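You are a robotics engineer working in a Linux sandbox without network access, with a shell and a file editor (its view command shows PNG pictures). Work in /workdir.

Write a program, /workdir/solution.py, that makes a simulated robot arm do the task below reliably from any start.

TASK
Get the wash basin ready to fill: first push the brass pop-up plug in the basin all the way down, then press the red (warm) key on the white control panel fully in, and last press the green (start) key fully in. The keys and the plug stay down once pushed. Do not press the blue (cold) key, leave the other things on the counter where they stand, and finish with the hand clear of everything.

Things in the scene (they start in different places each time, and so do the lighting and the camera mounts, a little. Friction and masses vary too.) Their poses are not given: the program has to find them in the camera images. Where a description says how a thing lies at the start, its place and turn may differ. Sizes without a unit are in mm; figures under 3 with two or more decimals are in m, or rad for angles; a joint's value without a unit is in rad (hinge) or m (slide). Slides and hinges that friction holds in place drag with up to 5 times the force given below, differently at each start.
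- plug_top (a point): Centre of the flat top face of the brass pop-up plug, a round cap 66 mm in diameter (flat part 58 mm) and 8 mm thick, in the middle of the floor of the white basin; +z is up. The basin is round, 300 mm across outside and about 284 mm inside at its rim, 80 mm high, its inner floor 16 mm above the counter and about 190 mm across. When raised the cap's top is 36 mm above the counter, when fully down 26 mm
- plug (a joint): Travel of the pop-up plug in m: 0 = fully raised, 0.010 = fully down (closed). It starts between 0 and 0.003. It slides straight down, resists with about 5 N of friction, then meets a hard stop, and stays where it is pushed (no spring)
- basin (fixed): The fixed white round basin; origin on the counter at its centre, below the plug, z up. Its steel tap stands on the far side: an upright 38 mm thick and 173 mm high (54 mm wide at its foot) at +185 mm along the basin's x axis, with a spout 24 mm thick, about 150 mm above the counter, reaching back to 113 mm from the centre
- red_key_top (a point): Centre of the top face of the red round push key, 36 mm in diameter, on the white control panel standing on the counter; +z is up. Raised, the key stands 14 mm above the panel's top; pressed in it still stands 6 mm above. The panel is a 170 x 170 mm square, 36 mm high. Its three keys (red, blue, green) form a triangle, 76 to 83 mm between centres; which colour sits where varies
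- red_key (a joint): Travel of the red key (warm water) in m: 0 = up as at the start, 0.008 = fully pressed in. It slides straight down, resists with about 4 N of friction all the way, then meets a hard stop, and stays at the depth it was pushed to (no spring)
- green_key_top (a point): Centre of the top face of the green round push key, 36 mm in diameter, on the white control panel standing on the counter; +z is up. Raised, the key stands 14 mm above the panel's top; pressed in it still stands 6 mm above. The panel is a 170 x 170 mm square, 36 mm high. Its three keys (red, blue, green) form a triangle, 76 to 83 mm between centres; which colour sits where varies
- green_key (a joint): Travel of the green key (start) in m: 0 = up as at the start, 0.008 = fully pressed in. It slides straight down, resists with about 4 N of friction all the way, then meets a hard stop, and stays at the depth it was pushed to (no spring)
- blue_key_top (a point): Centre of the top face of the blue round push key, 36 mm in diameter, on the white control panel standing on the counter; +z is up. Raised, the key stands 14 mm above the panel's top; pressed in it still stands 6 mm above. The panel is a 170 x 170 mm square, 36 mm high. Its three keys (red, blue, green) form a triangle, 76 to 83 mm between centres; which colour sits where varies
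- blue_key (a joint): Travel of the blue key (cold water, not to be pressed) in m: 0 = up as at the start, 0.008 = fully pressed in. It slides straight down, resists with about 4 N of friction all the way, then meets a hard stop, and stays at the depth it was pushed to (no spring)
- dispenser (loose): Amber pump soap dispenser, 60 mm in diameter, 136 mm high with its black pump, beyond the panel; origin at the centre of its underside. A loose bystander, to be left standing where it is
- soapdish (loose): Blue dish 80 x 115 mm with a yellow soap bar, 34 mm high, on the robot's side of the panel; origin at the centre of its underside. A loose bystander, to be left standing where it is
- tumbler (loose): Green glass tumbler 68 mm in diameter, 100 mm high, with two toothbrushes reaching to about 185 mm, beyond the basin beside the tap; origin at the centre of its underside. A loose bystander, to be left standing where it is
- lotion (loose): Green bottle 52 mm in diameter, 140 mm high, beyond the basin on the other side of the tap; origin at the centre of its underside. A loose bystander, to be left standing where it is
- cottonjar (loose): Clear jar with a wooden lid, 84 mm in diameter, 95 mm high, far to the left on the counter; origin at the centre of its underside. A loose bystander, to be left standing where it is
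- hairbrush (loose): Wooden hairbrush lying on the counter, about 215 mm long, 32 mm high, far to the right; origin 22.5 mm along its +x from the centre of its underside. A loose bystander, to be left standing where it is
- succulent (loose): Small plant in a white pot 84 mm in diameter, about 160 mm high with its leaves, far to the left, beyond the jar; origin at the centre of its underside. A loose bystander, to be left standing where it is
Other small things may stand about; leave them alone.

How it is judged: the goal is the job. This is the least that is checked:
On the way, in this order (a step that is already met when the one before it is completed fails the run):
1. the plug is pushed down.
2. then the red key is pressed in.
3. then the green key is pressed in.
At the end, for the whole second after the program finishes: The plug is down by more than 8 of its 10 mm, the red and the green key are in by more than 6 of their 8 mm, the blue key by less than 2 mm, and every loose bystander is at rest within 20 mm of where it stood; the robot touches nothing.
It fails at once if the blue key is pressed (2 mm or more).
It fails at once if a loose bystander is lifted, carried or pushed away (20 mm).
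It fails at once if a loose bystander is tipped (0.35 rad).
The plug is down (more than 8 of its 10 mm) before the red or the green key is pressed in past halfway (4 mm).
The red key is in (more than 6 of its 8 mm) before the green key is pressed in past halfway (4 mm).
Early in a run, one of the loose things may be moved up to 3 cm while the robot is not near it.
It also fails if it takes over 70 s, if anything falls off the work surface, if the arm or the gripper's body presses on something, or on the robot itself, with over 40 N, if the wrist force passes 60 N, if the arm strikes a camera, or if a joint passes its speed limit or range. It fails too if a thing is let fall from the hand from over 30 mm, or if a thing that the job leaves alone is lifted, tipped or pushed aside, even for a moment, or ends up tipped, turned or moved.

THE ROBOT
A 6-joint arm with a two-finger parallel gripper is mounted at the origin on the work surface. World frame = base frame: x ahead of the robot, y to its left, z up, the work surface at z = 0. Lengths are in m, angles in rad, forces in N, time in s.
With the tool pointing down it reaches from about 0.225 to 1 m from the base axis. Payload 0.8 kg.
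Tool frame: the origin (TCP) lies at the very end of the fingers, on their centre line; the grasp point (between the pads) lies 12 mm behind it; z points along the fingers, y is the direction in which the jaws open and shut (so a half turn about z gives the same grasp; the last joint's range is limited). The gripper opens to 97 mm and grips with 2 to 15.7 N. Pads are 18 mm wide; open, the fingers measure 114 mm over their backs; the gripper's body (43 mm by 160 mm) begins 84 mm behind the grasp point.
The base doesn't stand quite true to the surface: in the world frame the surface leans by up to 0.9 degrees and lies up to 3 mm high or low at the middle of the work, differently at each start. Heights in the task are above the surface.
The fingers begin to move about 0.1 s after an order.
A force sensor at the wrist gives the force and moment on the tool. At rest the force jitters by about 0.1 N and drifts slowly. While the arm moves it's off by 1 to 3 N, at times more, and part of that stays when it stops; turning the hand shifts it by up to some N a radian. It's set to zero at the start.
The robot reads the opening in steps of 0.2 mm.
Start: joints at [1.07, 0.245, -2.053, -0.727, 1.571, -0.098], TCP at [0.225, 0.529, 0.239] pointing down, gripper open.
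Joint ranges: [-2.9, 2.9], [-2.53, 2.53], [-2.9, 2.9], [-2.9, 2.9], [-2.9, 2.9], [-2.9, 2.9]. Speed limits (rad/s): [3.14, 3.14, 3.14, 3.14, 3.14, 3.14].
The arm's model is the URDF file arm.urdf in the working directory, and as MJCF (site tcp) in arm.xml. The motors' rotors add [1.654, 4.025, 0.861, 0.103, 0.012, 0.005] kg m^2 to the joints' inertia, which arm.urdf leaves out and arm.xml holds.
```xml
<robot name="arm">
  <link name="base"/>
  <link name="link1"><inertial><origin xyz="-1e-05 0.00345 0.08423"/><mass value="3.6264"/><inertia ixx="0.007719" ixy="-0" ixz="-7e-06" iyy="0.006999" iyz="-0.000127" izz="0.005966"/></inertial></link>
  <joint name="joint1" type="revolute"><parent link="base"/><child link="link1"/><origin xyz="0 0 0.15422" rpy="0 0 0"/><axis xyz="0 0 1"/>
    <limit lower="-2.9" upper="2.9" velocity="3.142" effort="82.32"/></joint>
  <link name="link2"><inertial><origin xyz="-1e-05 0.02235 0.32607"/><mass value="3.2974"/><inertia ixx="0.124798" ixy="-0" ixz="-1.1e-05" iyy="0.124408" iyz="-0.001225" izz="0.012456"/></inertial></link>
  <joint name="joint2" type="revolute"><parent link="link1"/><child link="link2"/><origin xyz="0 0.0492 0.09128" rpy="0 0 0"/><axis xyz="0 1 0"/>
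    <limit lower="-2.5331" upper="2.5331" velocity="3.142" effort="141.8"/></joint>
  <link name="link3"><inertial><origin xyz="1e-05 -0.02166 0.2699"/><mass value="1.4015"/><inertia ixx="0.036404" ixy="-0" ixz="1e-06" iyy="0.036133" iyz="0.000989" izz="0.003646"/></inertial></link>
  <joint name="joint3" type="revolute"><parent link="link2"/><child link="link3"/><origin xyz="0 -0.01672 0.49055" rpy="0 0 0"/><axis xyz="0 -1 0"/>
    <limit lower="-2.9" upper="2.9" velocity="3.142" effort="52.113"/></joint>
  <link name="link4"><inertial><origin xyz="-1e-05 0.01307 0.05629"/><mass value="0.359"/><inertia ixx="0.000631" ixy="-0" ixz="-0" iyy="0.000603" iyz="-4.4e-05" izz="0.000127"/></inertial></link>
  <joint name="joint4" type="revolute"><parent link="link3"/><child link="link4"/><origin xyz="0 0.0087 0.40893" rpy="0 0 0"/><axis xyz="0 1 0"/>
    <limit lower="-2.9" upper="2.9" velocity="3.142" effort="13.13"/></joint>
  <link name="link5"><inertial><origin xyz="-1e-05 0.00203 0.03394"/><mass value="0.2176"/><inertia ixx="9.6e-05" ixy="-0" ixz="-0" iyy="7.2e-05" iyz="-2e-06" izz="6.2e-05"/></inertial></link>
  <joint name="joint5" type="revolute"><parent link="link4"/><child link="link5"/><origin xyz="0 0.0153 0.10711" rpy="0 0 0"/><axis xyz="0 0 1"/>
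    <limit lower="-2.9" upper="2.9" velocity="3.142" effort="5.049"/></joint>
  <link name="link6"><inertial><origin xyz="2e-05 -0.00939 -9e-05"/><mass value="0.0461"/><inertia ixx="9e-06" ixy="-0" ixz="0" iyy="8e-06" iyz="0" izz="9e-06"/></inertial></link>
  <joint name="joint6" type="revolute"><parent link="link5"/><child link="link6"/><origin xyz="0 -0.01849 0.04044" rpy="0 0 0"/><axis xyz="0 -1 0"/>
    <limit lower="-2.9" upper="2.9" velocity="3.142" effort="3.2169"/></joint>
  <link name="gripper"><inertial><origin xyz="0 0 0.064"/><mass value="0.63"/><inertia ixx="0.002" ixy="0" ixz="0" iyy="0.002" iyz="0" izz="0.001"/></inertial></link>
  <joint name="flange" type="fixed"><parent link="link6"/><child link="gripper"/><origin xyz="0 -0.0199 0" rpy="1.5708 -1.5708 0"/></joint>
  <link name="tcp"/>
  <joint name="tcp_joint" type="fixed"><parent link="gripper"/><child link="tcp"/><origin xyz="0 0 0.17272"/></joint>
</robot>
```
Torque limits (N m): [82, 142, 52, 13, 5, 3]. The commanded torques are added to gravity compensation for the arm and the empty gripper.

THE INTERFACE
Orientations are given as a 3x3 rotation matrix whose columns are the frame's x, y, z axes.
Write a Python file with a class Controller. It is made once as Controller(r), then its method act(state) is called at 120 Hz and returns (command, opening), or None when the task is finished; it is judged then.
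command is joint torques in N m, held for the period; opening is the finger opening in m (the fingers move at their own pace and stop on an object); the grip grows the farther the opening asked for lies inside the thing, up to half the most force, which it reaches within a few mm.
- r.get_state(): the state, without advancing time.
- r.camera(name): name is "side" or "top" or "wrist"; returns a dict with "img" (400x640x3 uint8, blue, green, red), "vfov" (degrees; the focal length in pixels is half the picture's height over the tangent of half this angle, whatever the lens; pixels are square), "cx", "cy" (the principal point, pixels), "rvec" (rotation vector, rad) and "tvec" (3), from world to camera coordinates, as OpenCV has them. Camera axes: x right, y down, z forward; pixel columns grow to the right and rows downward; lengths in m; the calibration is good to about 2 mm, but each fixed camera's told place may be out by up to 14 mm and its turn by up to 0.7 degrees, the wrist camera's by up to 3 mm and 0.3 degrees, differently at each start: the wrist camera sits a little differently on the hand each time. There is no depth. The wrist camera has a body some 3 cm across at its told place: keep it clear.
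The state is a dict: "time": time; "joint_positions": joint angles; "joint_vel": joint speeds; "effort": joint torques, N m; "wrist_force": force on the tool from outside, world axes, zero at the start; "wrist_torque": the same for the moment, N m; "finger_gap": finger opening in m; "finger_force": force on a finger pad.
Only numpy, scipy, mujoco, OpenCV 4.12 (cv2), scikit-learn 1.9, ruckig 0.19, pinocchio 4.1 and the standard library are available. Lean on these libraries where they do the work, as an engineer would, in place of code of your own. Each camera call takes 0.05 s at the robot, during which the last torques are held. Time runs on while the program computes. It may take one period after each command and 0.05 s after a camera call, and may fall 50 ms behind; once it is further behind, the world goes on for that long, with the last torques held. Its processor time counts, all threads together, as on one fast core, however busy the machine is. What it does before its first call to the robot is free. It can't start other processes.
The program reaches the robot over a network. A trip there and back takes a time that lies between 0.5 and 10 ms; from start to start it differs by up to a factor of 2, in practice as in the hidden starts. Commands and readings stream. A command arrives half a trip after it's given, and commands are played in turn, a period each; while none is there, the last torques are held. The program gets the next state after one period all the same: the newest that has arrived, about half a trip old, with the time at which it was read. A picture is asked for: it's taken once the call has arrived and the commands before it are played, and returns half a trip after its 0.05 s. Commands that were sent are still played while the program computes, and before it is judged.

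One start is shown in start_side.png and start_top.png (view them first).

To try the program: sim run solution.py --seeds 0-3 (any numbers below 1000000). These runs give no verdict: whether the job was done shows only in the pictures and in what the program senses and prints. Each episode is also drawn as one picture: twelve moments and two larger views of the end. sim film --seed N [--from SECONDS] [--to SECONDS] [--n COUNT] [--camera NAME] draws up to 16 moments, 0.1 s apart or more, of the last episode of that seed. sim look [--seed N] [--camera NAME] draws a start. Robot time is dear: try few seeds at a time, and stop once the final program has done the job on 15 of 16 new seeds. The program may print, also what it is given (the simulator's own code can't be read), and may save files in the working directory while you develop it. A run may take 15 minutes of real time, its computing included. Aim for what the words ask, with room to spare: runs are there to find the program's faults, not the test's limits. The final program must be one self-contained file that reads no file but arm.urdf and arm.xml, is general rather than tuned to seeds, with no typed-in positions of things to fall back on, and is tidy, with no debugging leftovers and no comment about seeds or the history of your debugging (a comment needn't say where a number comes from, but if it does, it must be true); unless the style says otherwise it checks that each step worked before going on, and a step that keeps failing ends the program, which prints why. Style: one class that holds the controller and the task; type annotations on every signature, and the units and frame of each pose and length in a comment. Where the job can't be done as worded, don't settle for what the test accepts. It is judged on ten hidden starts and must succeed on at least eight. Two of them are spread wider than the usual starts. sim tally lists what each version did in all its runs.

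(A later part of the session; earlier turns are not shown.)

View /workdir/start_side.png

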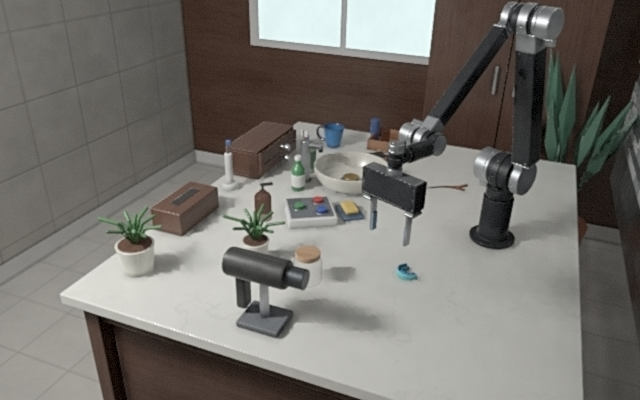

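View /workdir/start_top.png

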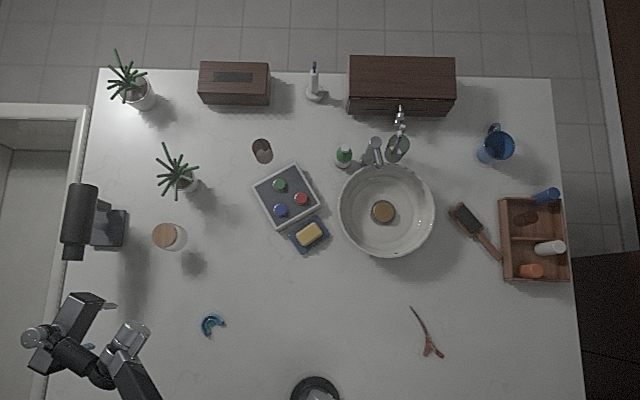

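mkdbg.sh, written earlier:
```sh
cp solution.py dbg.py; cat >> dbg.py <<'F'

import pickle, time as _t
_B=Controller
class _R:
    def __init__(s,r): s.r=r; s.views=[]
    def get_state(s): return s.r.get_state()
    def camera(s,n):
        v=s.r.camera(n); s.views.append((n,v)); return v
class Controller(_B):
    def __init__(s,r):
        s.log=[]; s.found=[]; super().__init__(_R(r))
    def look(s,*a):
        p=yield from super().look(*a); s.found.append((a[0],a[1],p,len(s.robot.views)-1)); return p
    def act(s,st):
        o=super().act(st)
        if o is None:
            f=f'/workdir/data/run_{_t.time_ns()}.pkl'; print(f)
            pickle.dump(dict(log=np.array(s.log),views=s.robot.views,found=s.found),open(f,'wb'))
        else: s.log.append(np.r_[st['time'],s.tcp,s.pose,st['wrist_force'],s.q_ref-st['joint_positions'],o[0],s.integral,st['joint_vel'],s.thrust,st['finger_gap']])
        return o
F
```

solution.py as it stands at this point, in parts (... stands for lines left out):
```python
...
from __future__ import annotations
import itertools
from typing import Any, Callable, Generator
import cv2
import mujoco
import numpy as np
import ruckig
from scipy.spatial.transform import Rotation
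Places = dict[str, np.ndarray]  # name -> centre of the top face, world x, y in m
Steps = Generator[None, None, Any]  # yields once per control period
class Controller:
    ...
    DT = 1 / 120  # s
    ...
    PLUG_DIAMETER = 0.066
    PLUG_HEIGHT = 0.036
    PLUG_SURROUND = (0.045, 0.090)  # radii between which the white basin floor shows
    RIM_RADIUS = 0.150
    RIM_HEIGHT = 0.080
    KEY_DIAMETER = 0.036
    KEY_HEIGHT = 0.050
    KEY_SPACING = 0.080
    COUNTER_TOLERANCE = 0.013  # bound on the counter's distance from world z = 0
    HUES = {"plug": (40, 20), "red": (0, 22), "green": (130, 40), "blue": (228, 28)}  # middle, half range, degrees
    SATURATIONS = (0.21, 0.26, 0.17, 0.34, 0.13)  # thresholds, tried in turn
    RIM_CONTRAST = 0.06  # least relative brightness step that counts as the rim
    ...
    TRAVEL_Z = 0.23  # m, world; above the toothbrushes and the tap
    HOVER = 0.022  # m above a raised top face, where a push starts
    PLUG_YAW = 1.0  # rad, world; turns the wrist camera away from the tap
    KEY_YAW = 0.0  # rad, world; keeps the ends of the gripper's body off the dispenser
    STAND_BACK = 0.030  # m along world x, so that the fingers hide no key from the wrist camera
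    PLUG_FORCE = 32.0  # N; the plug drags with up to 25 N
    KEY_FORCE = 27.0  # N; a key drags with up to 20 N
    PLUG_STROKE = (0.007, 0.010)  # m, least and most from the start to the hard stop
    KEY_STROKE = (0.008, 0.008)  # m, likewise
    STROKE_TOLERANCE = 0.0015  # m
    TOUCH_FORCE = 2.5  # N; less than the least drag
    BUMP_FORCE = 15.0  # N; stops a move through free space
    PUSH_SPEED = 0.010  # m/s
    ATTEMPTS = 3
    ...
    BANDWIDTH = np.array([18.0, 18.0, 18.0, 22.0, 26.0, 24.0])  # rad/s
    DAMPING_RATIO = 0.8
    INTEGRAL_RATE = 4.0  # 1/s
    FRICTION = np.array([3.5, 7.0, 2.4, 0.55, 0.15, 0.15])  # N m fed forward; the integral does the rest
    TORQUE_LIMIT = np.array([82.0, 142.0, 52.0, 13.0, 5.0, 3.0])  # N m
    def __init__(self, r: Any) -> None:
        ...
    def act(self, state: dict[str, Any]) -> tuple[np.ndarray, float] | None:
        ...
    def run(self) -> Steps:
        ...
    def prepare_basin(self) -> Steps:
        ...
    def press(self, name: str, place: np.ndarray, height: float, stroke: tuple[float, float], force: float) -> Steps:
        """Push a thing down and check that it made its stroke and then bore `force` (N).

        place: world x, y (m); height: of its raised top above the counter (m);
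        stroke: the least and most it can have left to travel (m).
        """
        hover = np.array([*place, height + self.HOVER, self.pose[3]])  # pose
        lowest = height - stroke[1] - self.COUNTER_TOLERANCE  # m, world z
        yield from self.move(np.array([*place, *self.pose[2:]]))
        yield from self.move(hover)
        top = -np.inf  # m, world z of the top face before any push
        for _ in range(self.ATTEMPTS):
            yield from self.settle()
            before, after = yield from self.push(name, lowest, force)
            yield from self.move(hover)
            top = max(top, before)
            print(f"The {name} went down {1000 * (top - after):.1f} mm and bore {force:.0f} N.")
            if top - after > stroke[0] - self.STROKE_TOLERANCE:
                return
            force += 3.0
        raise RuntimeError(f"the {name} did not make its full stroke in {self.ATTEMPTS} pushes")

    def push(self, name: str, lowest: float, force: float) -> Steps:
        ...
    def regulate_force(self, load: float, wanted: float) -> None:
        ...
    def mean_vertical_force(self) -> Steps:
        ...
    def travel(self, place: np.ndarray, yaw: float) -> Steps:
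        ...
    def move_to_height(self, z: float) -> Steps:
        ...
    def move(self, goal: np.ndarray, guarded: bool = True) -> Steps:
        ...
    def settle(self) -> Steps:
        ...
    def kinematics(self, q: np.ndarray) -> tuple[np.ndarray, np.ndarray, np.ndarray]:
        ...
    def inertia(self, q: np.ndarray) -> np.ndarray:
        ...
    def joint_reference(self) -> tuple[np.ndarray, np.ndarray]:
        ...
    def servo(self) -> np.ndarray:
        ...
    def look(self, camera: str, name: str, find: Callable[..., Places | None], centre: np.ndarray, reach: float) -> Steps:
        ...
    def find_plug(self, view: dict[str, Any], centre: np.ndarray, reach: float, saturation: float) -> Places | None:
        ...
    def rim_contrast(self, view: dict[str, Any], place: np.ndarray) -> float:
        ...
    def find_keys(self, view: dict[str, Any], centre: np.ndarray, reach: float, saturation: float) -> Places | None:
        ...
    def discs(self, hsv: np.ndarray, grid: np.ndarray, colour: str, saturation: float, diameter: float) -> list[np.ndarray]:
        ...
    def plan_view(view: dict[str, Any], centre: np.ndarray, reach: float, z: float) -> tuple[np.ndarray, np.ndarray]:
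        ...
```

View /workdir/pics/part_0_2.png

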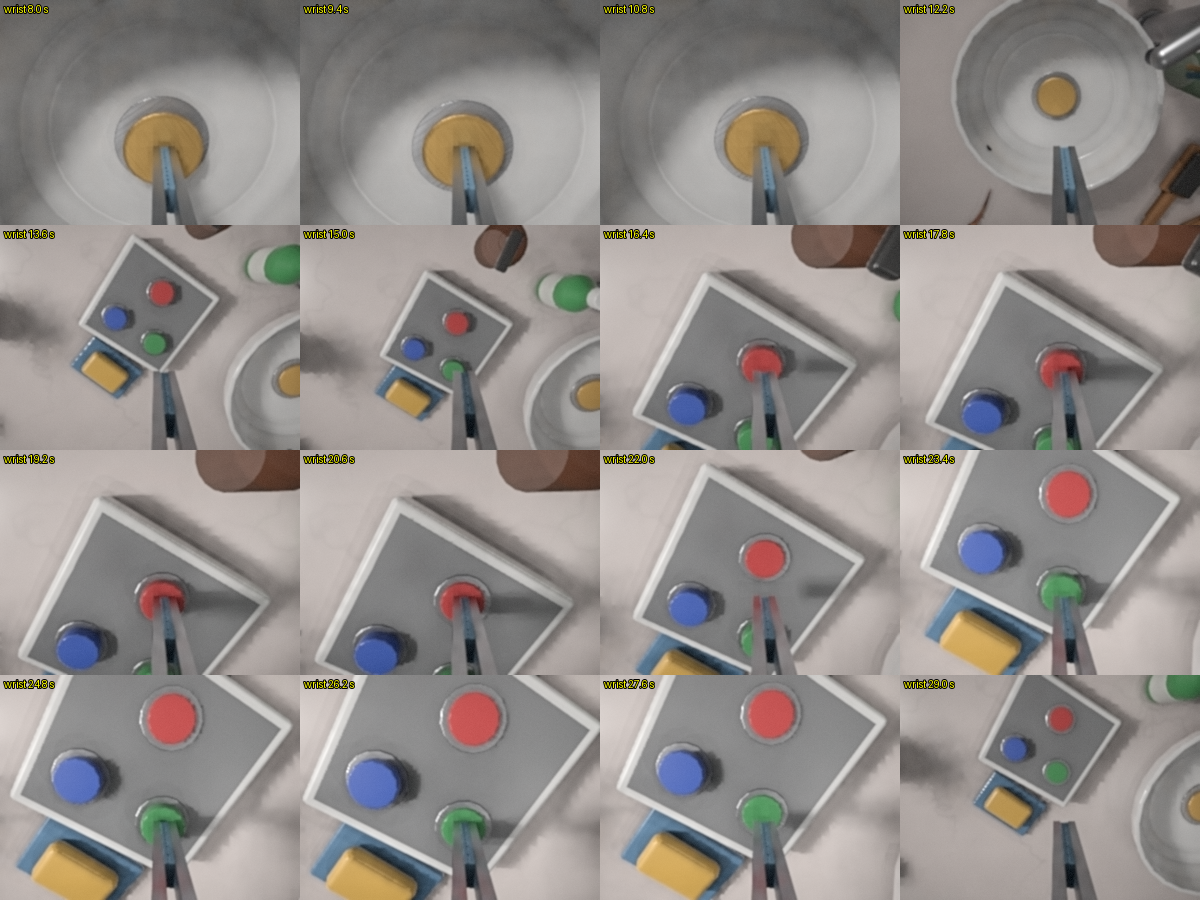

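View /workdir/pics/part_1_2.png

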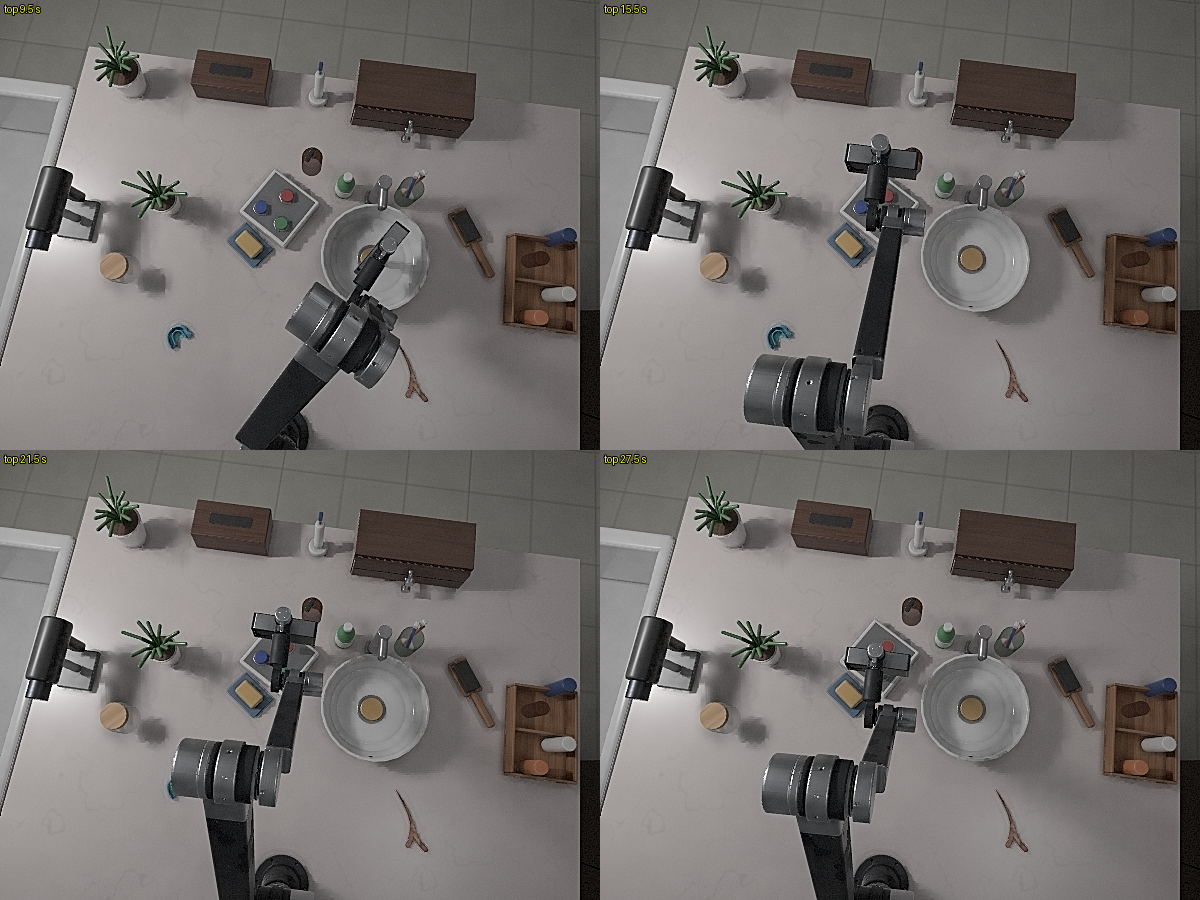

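```bash
cd /workdir; sed -i 's/mm and bore {force:.0f} N\./mm and stood firm under about {force:.0f} N./' solution.py; sed -n 1,175p solution.py; sim run solution.py --seeds 100-115
```

```text
"""Get the wash basin ready: push the plug down, then the red key, then the green key.

The top camera finds the plug and the keys, the wrist camera refines their places, and
the shut fingers push each one to its hard stop under force control.

Units are m, rad, N and s. Positions are in the world (robot base) frame unless noted.
A "pose" is [x, y, z, yaw]: the TCP position and the heading of the tool's x axis (the
wrist camera's side) about world z, with the tool pointing straight down.
"""
from __future__ import annotations

import itertools
from typing import Any, Callable, Generator

import cv2
import mujoco
import numpy as np
import ruckig
from scipy.spatial.transform import Rotation

Places = dict[str, np.ndarray]  # name -> centre of the top face, world x, y in m
Steps = Generator[None, None, Any]  # yields once per control period


class Controller:
    """Torque controller, perception and task sequence."""

    DT = 1 / 120  # s

    # The scene. Lengths in m, heights above the counter.
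    PLUG_DIAMETER = 0.066
    PLUG_HEIGHT = 0.036
    PLUG_SURROUND = (0.045, 0.090)  # radii between which the white basin floor shows
    RIM_RADIUS = 0.150
    RIM_HEIGHT = 0.080
    KEY_DIAMETER = 0.036
    KEY_HEIGHT = 0.050
    KEY_SPACING = 0.080
    COUNTER_TOLERANCE = 0.013  # bound on the counter's distance from world z = 0
    HUES = {"plug": (40, 20), "red": (0, 22), "green": (130, 40), "blue": (228, 28)}  # middle, half range, degrees
    SATURATIONS = (0.21, 0.26, 0.17, 0.34, 0.13)  # thresholds, tried in turn
    RIM_CONTRAST = 0.06  # least relative brightness step that counts as the rim

    # The task.
    TRAVEL_Z = 0.23  # m, world; above the toothbrushes and the tap
    HOVER = 0.022  # m above a raised top face, where a push starts
    PLUG_YAW = 1.0  # rad, world; turns the wrist camera away from the tap
    KEY_YAW = 0.0  # rad, world; keeps the ends of the gripper's body off the dispenser
    STAND_BACK = 0.030  # m along world x, so that the fingers hide no key from the wrist camera
    PLUG_FORCE = 32.0  # N; the plug drags with up to 25 N
    KEY_FORCE = 27.0  # N; a key drags with up to 20 N
    PLUG_STROKE = (0.007, 0.010)  # m, least and most from the start to the hard stop
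    KEY_STROKE = (0.008, 0.008)  # m, likewise
    STROKE_TOLERANCE = 0.0015  # m
    TOUCH_FORCE = 2.5  # N; less than the least drag
    BUMP_FORCE = 15.0  # N; stops a move through free space
    PUSH_SPEED = 0.010  # m/s
    ATTEMPTS = 3

    # The joint servo.
    BANDWIDTH = np.array([18.0, 18.0, 18.0, 22.0, 26.0, 24.0])  # rad/s
    DAMPING_RATIO = 0.8
    INTEGRAL_RATE = 4.0  # 1/s
    FRICTION = np.array([3.5, 7.0, 2.4, 0.55, 0.15, 0.15])  # N m fed forward; the integral does the rest
    TORQUE_LIMIT = np.array([82.0, 142.0, 52.0, 13.0, 5.0, 3.0])  # N m

    def __init__(self, r: Any) -> None:
        self.robot = r
        self.model = mujoco.MjModel.from_xml_path("arm.xml")
        self.data = mujoco.MjData(self.model)
        self.state: dict[str, Any] = r.get_state()
        self.q_ref = np.array(self.state["joint_positions"])  # rad
        self.tcp, axes, _ = self.kinematics(self.q_ref)  # measured TCP position, m, world
        self.pose = np.append(self.tcp, np.arctan2(axes[1, 0], axes[0, 0]))  # reference pose
        self.velocity = np.zeros(4)  # of the reference pose, per s
        self.acceleration = np.zeros(4)  # of the reference pose, per s^2
        self.integral = np.zeros(6)  # N m
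        self.steps = self.run()

    def act(self, state: dict[str, Any]) -> tuple[np.ndarray, float] | None:
        """Advance the task one period; return joint torques (N m) and finger opening (m)."""
        self.state = state
        self.tcp = self.kinematics(state["joint_positions"])[0]
        try:
            next(self.steps)
        except StopIteration:
            return None
        return self.servo(), 0.0

    # ------------------------------------------------------------------ task

    def run(self) -> Steps:
        """Do the job, or say why not; either way end with the hand raised clear."""
        try:
            yield from self.prepare_basin()
            print("Done: plug down, red key in, green key in.")
        except RuntimeError as failure:
            print(f"Stopped: {failure}.")
        yield from self.move_to_height(self.TRAVEL_Z)
        yield from self.settle()

    def prepare_basin(self) -> Steps:
        """Find and push the plug, the red key and the green key, in that order."""
        centre, reach = np.array([0.55, 0.0]), 0.55  # m, world; the area ahead of the arm
        plug = yield from self.look("top", "plug", self.find_plug, centre, reach)
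        keys = yield from self.look("top", "keys", self.find_keys, centre, reach)

        yield from self.travel(plug["plug"], self.PLUG_YAW)
        plug = yield from self.look("wrist", "plug", self.find_plug, plug["plug"], 0.15)
        yield from self.press("plug", plug["plug"], self.PLUG_HEIGHT, self.PLUG_STROKE, self.PLUG_FORCE)

        panel = np.mean(list(keys.values()), axis=0)  # m, world x, y
        yield from self.travel(panel - [self.STAND_BACK, 0.0], self.KEY_YAW)
        keys = yield from self.look("wrist", "keys", self.find_keys, panel, 0.15)
        for colour in ("red", "green"):
            yield from self.press(f"{colour} key", keys[colour], self.KEY_HEIGHT, self.KEY_STROKE, self.KEY_FORCE)

    def press(self, name: str, place: np.ndarray, height: float, stroke: tuple[float, float], force: float) -> Steps:
        """Push a thing down and check that it made its stroke and then bore `force` (N).

        place: world x, y (m); height: of its raised top above the counter (m);
        stroke: the least and most it can have left to travel (m).
        """
        hover = np.array([*place, height + self.HOVER, self.pose[3]])  # pose
        lowest = height - stroke[1] - self.COUNTER_TOLERANCE  # m, world z
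        yield from self.move(np.array([*place, *self.pose[2:]]))
        yield from self.move(hover)
        top = -np.inf  # m, world z of the top face before any push
        for _ in range(self.ATTEMPTS):
            yield from self.settle()
            before, after = yield from self.push(name, lowest, force)
            yield from self.move(hover)
            top = max(top, before)
            print(f"The {name} went down {1000 * (top - after):.1f} mm and stood firm under about {force:.0f} N.")
            if top - after > stroke[0] - self.STROKE_TOLERANCE:
                return
            force += 3.0
        raise RuntimeError(f"the {name} did not make its full stroke in {self.ATTEMPTS} pushes")

    def push(self, name: str, lowest: float, force: float) -> Steps:
        """Push down until the fingers stand still under `force` (N), then ease off.

        Gives up below `lowest` (m, world z). Returns the TCP heights (m, world z) at
        which contact began and ended; the load is alike at both, so flexing cancels.
        """
        zero = yield from self.mean_vertical_force()
        loads: list[float] = []  # N
        heights: list[float] = []  # m, world z
        window = round(0.3 / self.DT)
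        deadline = self.state["time"] + 9.0
        while True:
            loads.append(self.state["wrist_force"][2] - zero)
            heights.append(self.tcp[2])
            if np.mean(loads[-window:]) > force - 1.0 and np.ptp(heights[-window:]) < 0.0002:
                break
            if self.tcp[2] < lowest or self.state["time"] > deadline:
                raise RuntimeError(f"no hard stop was felt under the {name}")
            self.regulate_force(loads[-1], force)
            yield
        touch = np.flatnonzero(np.array(loads) < self.TOUCH_FORCE)[-1]
        while (load := self.state["wrist_force"][2] - zero) > self.TOUCH_FORCE and self.tcp[2] < heights[0]:
            self.regulate_force(load, -force)
            yield
        return heights[touch], self.tcp[2]

    def regulate_force(self, load: float, wanted: float) -> None:
        """Shift the reference vertically for one period to bring `load` to `wanted` (both N)."""
        speed = self.PUSH_SPEED * np.clip((load - wanted) / 20.0, -1.0, 1.0)
        self.velocity = np.array([0.0, 0.0, speed, 0.0])
        self.pose = self.pose + self.velocity * self.DT

    def mean_vertical_force(self) -> Steps:
        """Hold still briefly and return the mean wrist force along world z (N)."""
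        readings = []
        for _ in range(12):
seed 100: ran (30.02 s)
  peaks (forces smoothed over 0.04 s; joint_speed as a share of its limit): {'wrist_N': 39.03, 'joint_speed': 0.25}
  printed:
    The plug went down 7.3 mm and stood firm under about 32 N.
    The red key went down 8.0 mm and stood firm under about 27 N.
    The green key went down 8.1 mm and stood firm under about 27 N.
    Done: plug down, red key in, green key in.
seed 101: ran (31.94 s)
  peaks (forces smoothed over 0.04 s; joint_speed as a share of its limit): {'wrist_N': 40.75, 'joint_speed': 0.4}
  printed:
    The plug went down 9.8 mm and stood firm under about 32 N.
    The red key went down 8.1 mm and stood firm under about 27 N.
    The green key went down 8.0 mm and stood firm under about 27 N.
    Done: plug down, red key in, green key in.
seed 102: ran (31.85 s)
  peaks (forces smoothed over 0.04 s; joint_speed as a share of its limit): {'wrist_N': 41.75, 'joint_speed': 0.19}
  printed:
    The plug went down 7.3 mm and stood firm under about 32 N.
    The red key went down 8.0 mm and stood firm under about 27 N.
    The green key went down 8.1 mm and stood firm under about 27 N.
    Done: plug down, red key in, green key in.
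seed 103: ran (32.37 s)
  peaks (forces smoothed over 0.04 s; joint_speed as a share of its limit): {'wrist_N': 37.28, 'joint_speed': 0.36}
  printed:
    The plug went down 8.2 mm and stood firm under about 32 N.
    The red key went down 8.1 mm and stood firm under about 27 N.
    The green key went down 8.1 mm and stood firm under about 27 N.
    Done: plug down, red key in, green key in.
seed 104: ran (32.03 s)
  peaks (forces smoothed over 0.04 s; joint_speed as a share of its limit): {'wrist_N': 40.95, 'joint_speed': 0.24}
  printed:
    The plug went down 8.2 mm and stood firm under about 32 N.
    The red key went down 8.0 mm and stood firm under about 27 N.
    The green key went down 8.1 mm and stood firm under about 27 N.
    Done: plug down, red key in, green key in.
seed 105: ran (30.57 s)
  peaks (forces smoothed over 0.04 s; joint_speed as a share of its limit): {'wrist_N': 37.47, 'joint_speed': 0.38}
  printed:
    The plug went down 9.3 mm and stood firm under about 32 N.
    The red key went down 8.1 mm and stood firm under about 27 N.
    The green key went down 8.1 mm and stood firm under about 27 N.
    Done: plug down, red key in, green key in.
seed 106: ran (31.36 s)
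  peaks (forces smoothed over 0.04 s; joint_speed as a share of its limit): {'wrist_N': 38.3, 'joint_speed': 0.44}
  printed:
    The plug went down 7.2 mm and stood firm under about 32 N.
    The red key went down 8.1 mm and stood firm under about 27 N.
    The green key went down 8.1 mm and stood firm under about 27 N.
    Done: plug down, red key in, green key in.
seed 107: ran (31.05 s)
  peaks (forces smoothed over 0.04 s; joint_speed as a share of its limit): {'wrist_N': 40.99, 'joint_speed': 0.25}
  printed:
    The plug went down 8.0 mm and stood firm under about 32 N.
    The red key went down 8.1 mm and stood firm under about 27 N.
    The green key went down 8.1 mm and stood firm under about 27 N.
    Done: plug down, red key in, green key in.
seed 108: ran (30.93 s)
  peaks (forces smoothed over 0.04 s; joint_speed as a share of its limit): {'wrist_N': 39.84, 'joint_speed': 0.25}
  printed:
    The plug went down 7.3 mm and stood firm under about 32 N.
    The red key went down 8.1 mm and stood firm under about 27 N.
    The green key went down 8.1 mm and stood firm under about 27 N.
    Done: plug down, red key in, green key in.
seed 109: ran (31.78 s)
  peaks (forces smoothed over 0.04 s; joint_speed as a share of its limit): {'wrist_N': 34.98, 'joint_speed': 0.49}
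  printed:
    The plug went down 9.0 mm and stood firm under about 32 N.
    The red key went down 8.1 mm and stood firm under about 27 N.
    The green key went down 8.1 mm and stood firm under about 27 N.
    Done: plug down, red key in, green key in.
seed 110: ran (30.8 s)
  peaks (forces smoothed over 0.04 s; joint_speed as a share of its limit): {'wrist_N': 37.12, 'joint_speed': 0.25}
  printed:
    The plug went down 9.6 mm and stood firm under about 32 N.
    The red key went down 8.1 mm and stood firm under about 27 N.
    The green key went down 8.1 mm and stood firm under about 27 N.
    Done: plug down, red key in, green key in.
seed 111: ran (30.06 s)
  peaks (forces smoothed over 0.04 s; joint_speed as a share of its limit): {'wrist_N': 39.49, 'joint_speed': 0.25}
  printed:
    The plug went down 8.2 mm and stood firm under about 32 N.
    The red key went down 8.1 mm and stood firm under about 27 N.
    The green key went down 8.1 mm and stood firm under about 27 N.
    Done: plug down, red key in, green key in.
seed 112: ran (33.31 s)
  peaks (forces smoothed over 0.04 s; joint_speed as a share of its limit): {'wrist_N': 39.94, 'joint_speed': 0.37}
  printed:
    The plug went down 8.0 mm and stood firm under about 32 N.
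    The red key went down 8.0 mm and stood firm under about 27 N.
    The green key went down 8.0 mm and stood firm under about 27 N.
    Done: plug down, red key in, green key in.
seed 113: ran (30.13 s)
  peaks (forces smoothed over 0.04 s; joint_speed as a share of its limit): {'wrist_N': 38.52, 'joint_speed': 0.24}
  printed:
    The plug went down 9.4 mm and stood firm under about 32 N.
    The red key went down 8.1 mm and stood firm under about 27 N.
    The green key went down 8.2 mm and stood firm under about 27 N.
    Done: plug down, red key in, green key in.
seed 114: ran (32.82 s)
  peaks (forces smoothed over 0.04 s; joint_speed as a share of its limit): {'wrist_N': 38.48, 'joint_speed': 0.41}
  printed:
    The plug went down 8.7 mm and stood firm under about 32 N.
    The red key went down 8.1 mm and stood firm under about 27 N.
    The green key went down 8.1 mm and stood firm under about 27 N.
    Done: plug down, red key in, green key in.
seed 115: ran (33.21 s)
  peaks (forces smoothed over 0.04 s; joint_speed as a share of its limit): {'wrist_N': 37.29, 'joint_speed': 0.46}
  printed:
    The plug went down 8.1 mm and stood firm under about 32 N.
    The red key went down 8.1 mm and stood firm under about 27 N.
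    The green key went down 8.1 mm and stood firm under about 27 N.
    Done: plug down, red key in, green key in.
seed 100 drawn, picture: /workdir/pics/film_32_100.png
seed 101 drawn, picture: /workdir/pics/film_32_101.png
seed 102 drawn, picture: /workdir/pics/film_32_102.png
seed 103 drawn, picture: /workdir/pics/film_32_103.png
seed 104 drawn, picture: /workdir/pics/film_32_104.png
seed 105 drawn, picture: /workdir/pics/film_32_105.png
seed 106 drawn, picture: /workdir/pics/film_32_106.png
seed 107 drawn, picture: /workdir/pics/film_32_107.png
seed 108 drawn, picture: /workdir/pics/film_32_108.png
seed 109 drawn, picture: /workdir/pics/film_32_109.png
seed 110 drawn, picture: /workdir/pics/film_32_110.png
seed 111 drawn, picture: /workdir/pics/film_32_111.png
seed 112 drawn, picture: /workdir/pics/film_32_112.png
seed 113 drawn, picture: /workdir/pics/film_32_113.png
seed 114 drawn, picture: /workdir/pics/film_32_114.png
seed 115 drawn, picture: /workdir/pics/film_32_115.png
16 run
```

```bash
cd /workdir; for s in $(seq 100 115); do sim film --seed $s --n 2 --camera top; done > films.txt; python - <<'E'
import cv2,numpy as np
W=[cv2.resize(cv2.imread(f'pics/film_32_{s}.png')[675:,:600],(400,300),interpolation=cv2.INTER_AREA) for s in range(100,116)]
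g=lambda W:np.vstack([np.hstack(W[i:i+4]) for i in range(0,16,4)])
cv2.imwrite('m.png',g(W));D=[]
for l in open('films.txt'):
    I=cv2.imread(l.split()[-1]);a,b=I[:450,:600],I[:450,600:1200]
    d=cv2.absdiff(cv2.GaussianBlur(a,(0,0),1),cv2.GaussianBlur(b,(0,0),1)).max(2)>18
    o=b.copy();o[d]=o[d]//2+np.array([127,0,127],np.uint8);D.append(o[40:380,80:530])
cv2.imwrite('m2.png',g(D));print(I.shape)
E
sim tally
```

View /workdir/m.png

View /workdir/m2.png

```text
(450, 1200, 3)
version 1, probe.py: 12 runs, on seeds 0-11; peak wrist force 0 N, highest fall 0 mm, largest shift of a thing to be left alone 0 mm
version 2, dbg.py: 1 runs, on seeds 0; peak wrist force 39 N, highest fall 0 mm, largest shift of a thing to be left alone 0 mm
version 3, dbg.py: 3 runs, on seeds 1-3; peak wrist force 38 N, highest fall 0 mm, largest shift of a thing to be left alone 0 mm
version 4, solution.py as it stands: 16 runs, on seeds 100-115; peak wrist force 42 N, highest fall 0 mm, largest shift of a thing to be left alone 0 mm
```

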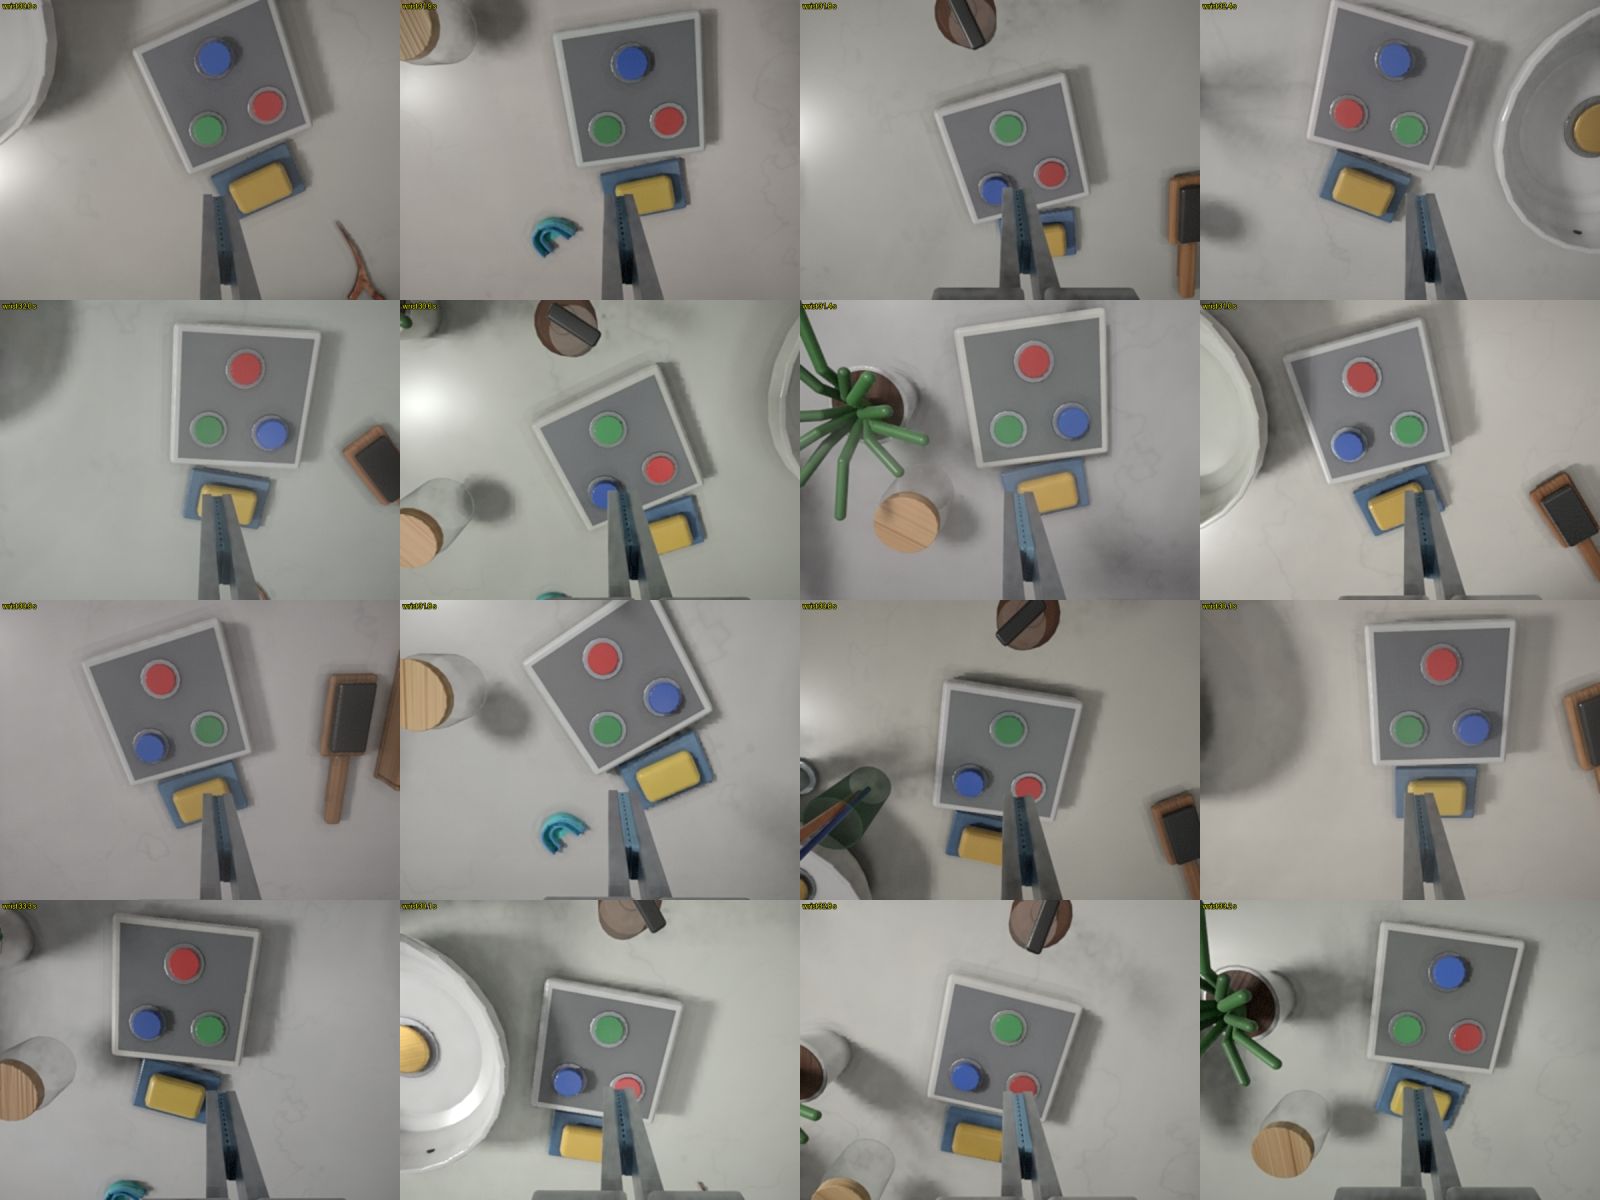

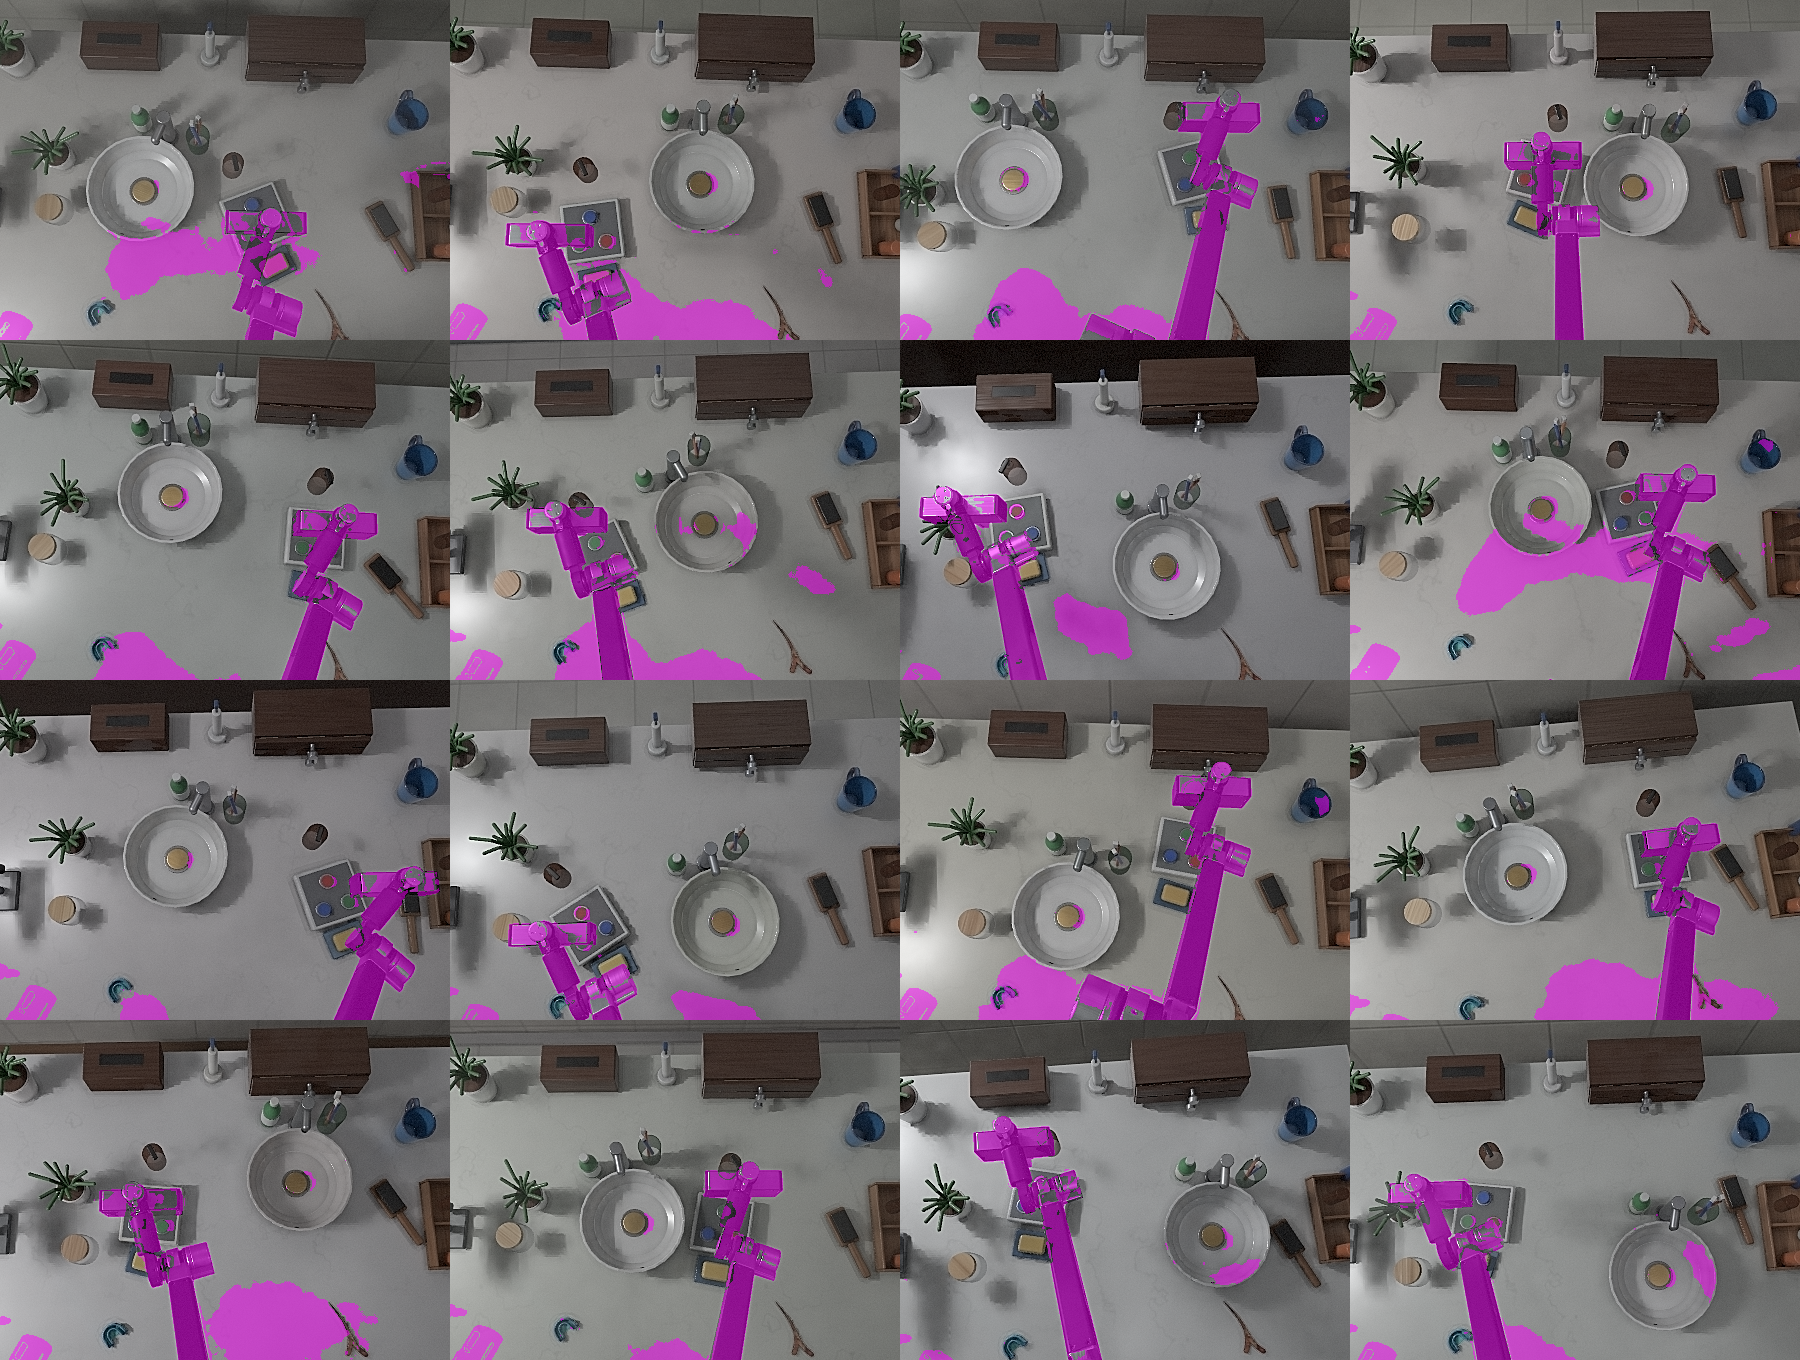

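```bash
cd /workdir; a=$(sim film --seed 106 --from 23 --to 28.6 --n 2 --camera top | awk '{print $NF}'); b=$(sim film --seed 106 --from 23 --to 28.6 --n 2 --camera side| awk '{print $NF}'); python -c "
import cv2,numpy as np
a=cv2.imread('$a');b=cv2.imread('$b')
c=lambda I,x,y:cv2.resize(I[y:y+180,x:x+240],None,fx=3,fy=3,interpolation=cv2.INTER_CUBIC)
cv2.imwrite('m.png',np.vstack([np.hstack([c(a,70,140),c(a,670,140)]),np.hstack([c(b,150,140),c(b,750,140)])]))"
```

View /workdir/m.png

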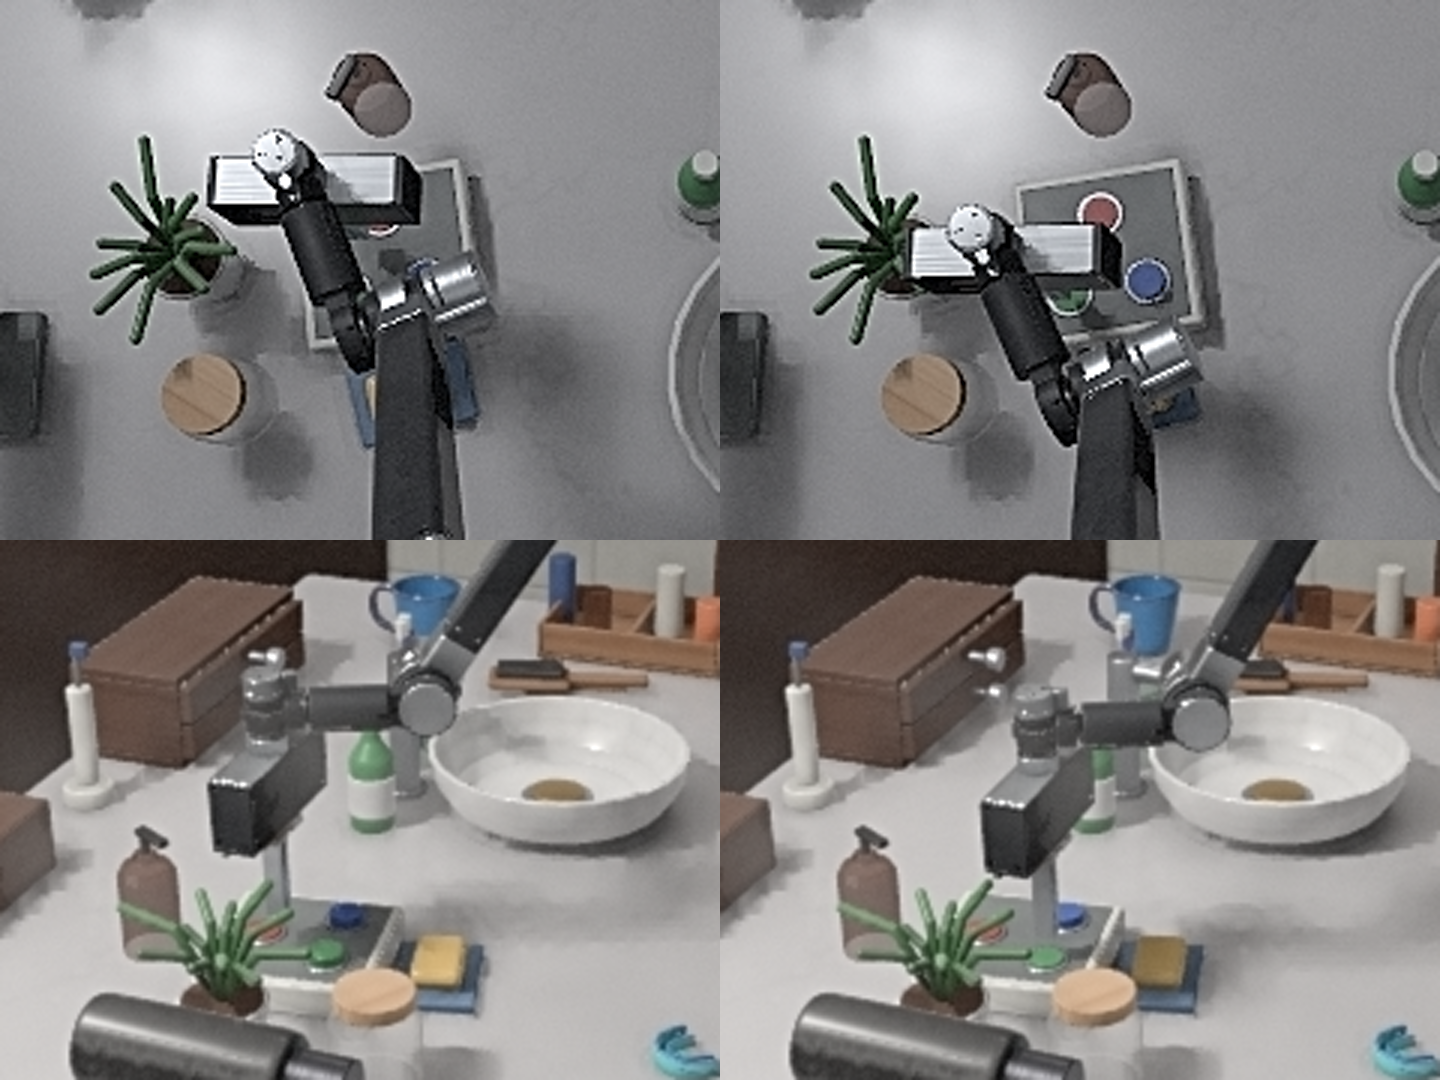

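```bash
cd /workdir; rm -rf data __pycache__ probe.py dbg.py mkdbg.sh v.py t.py p.py w.py fr.py m.png m2.png films.txt; ls; sim tally | tail -1
```

```text
arm.urdf
arm.xml
pics
solution.py
start_side.png
start_top.png
version 4, solution.py as it stands: 16 runs, on seeds 100-115; peak wrist force 42 N, highest fall 0 mm, largest shift of a thing to be left alone 0 mm
```

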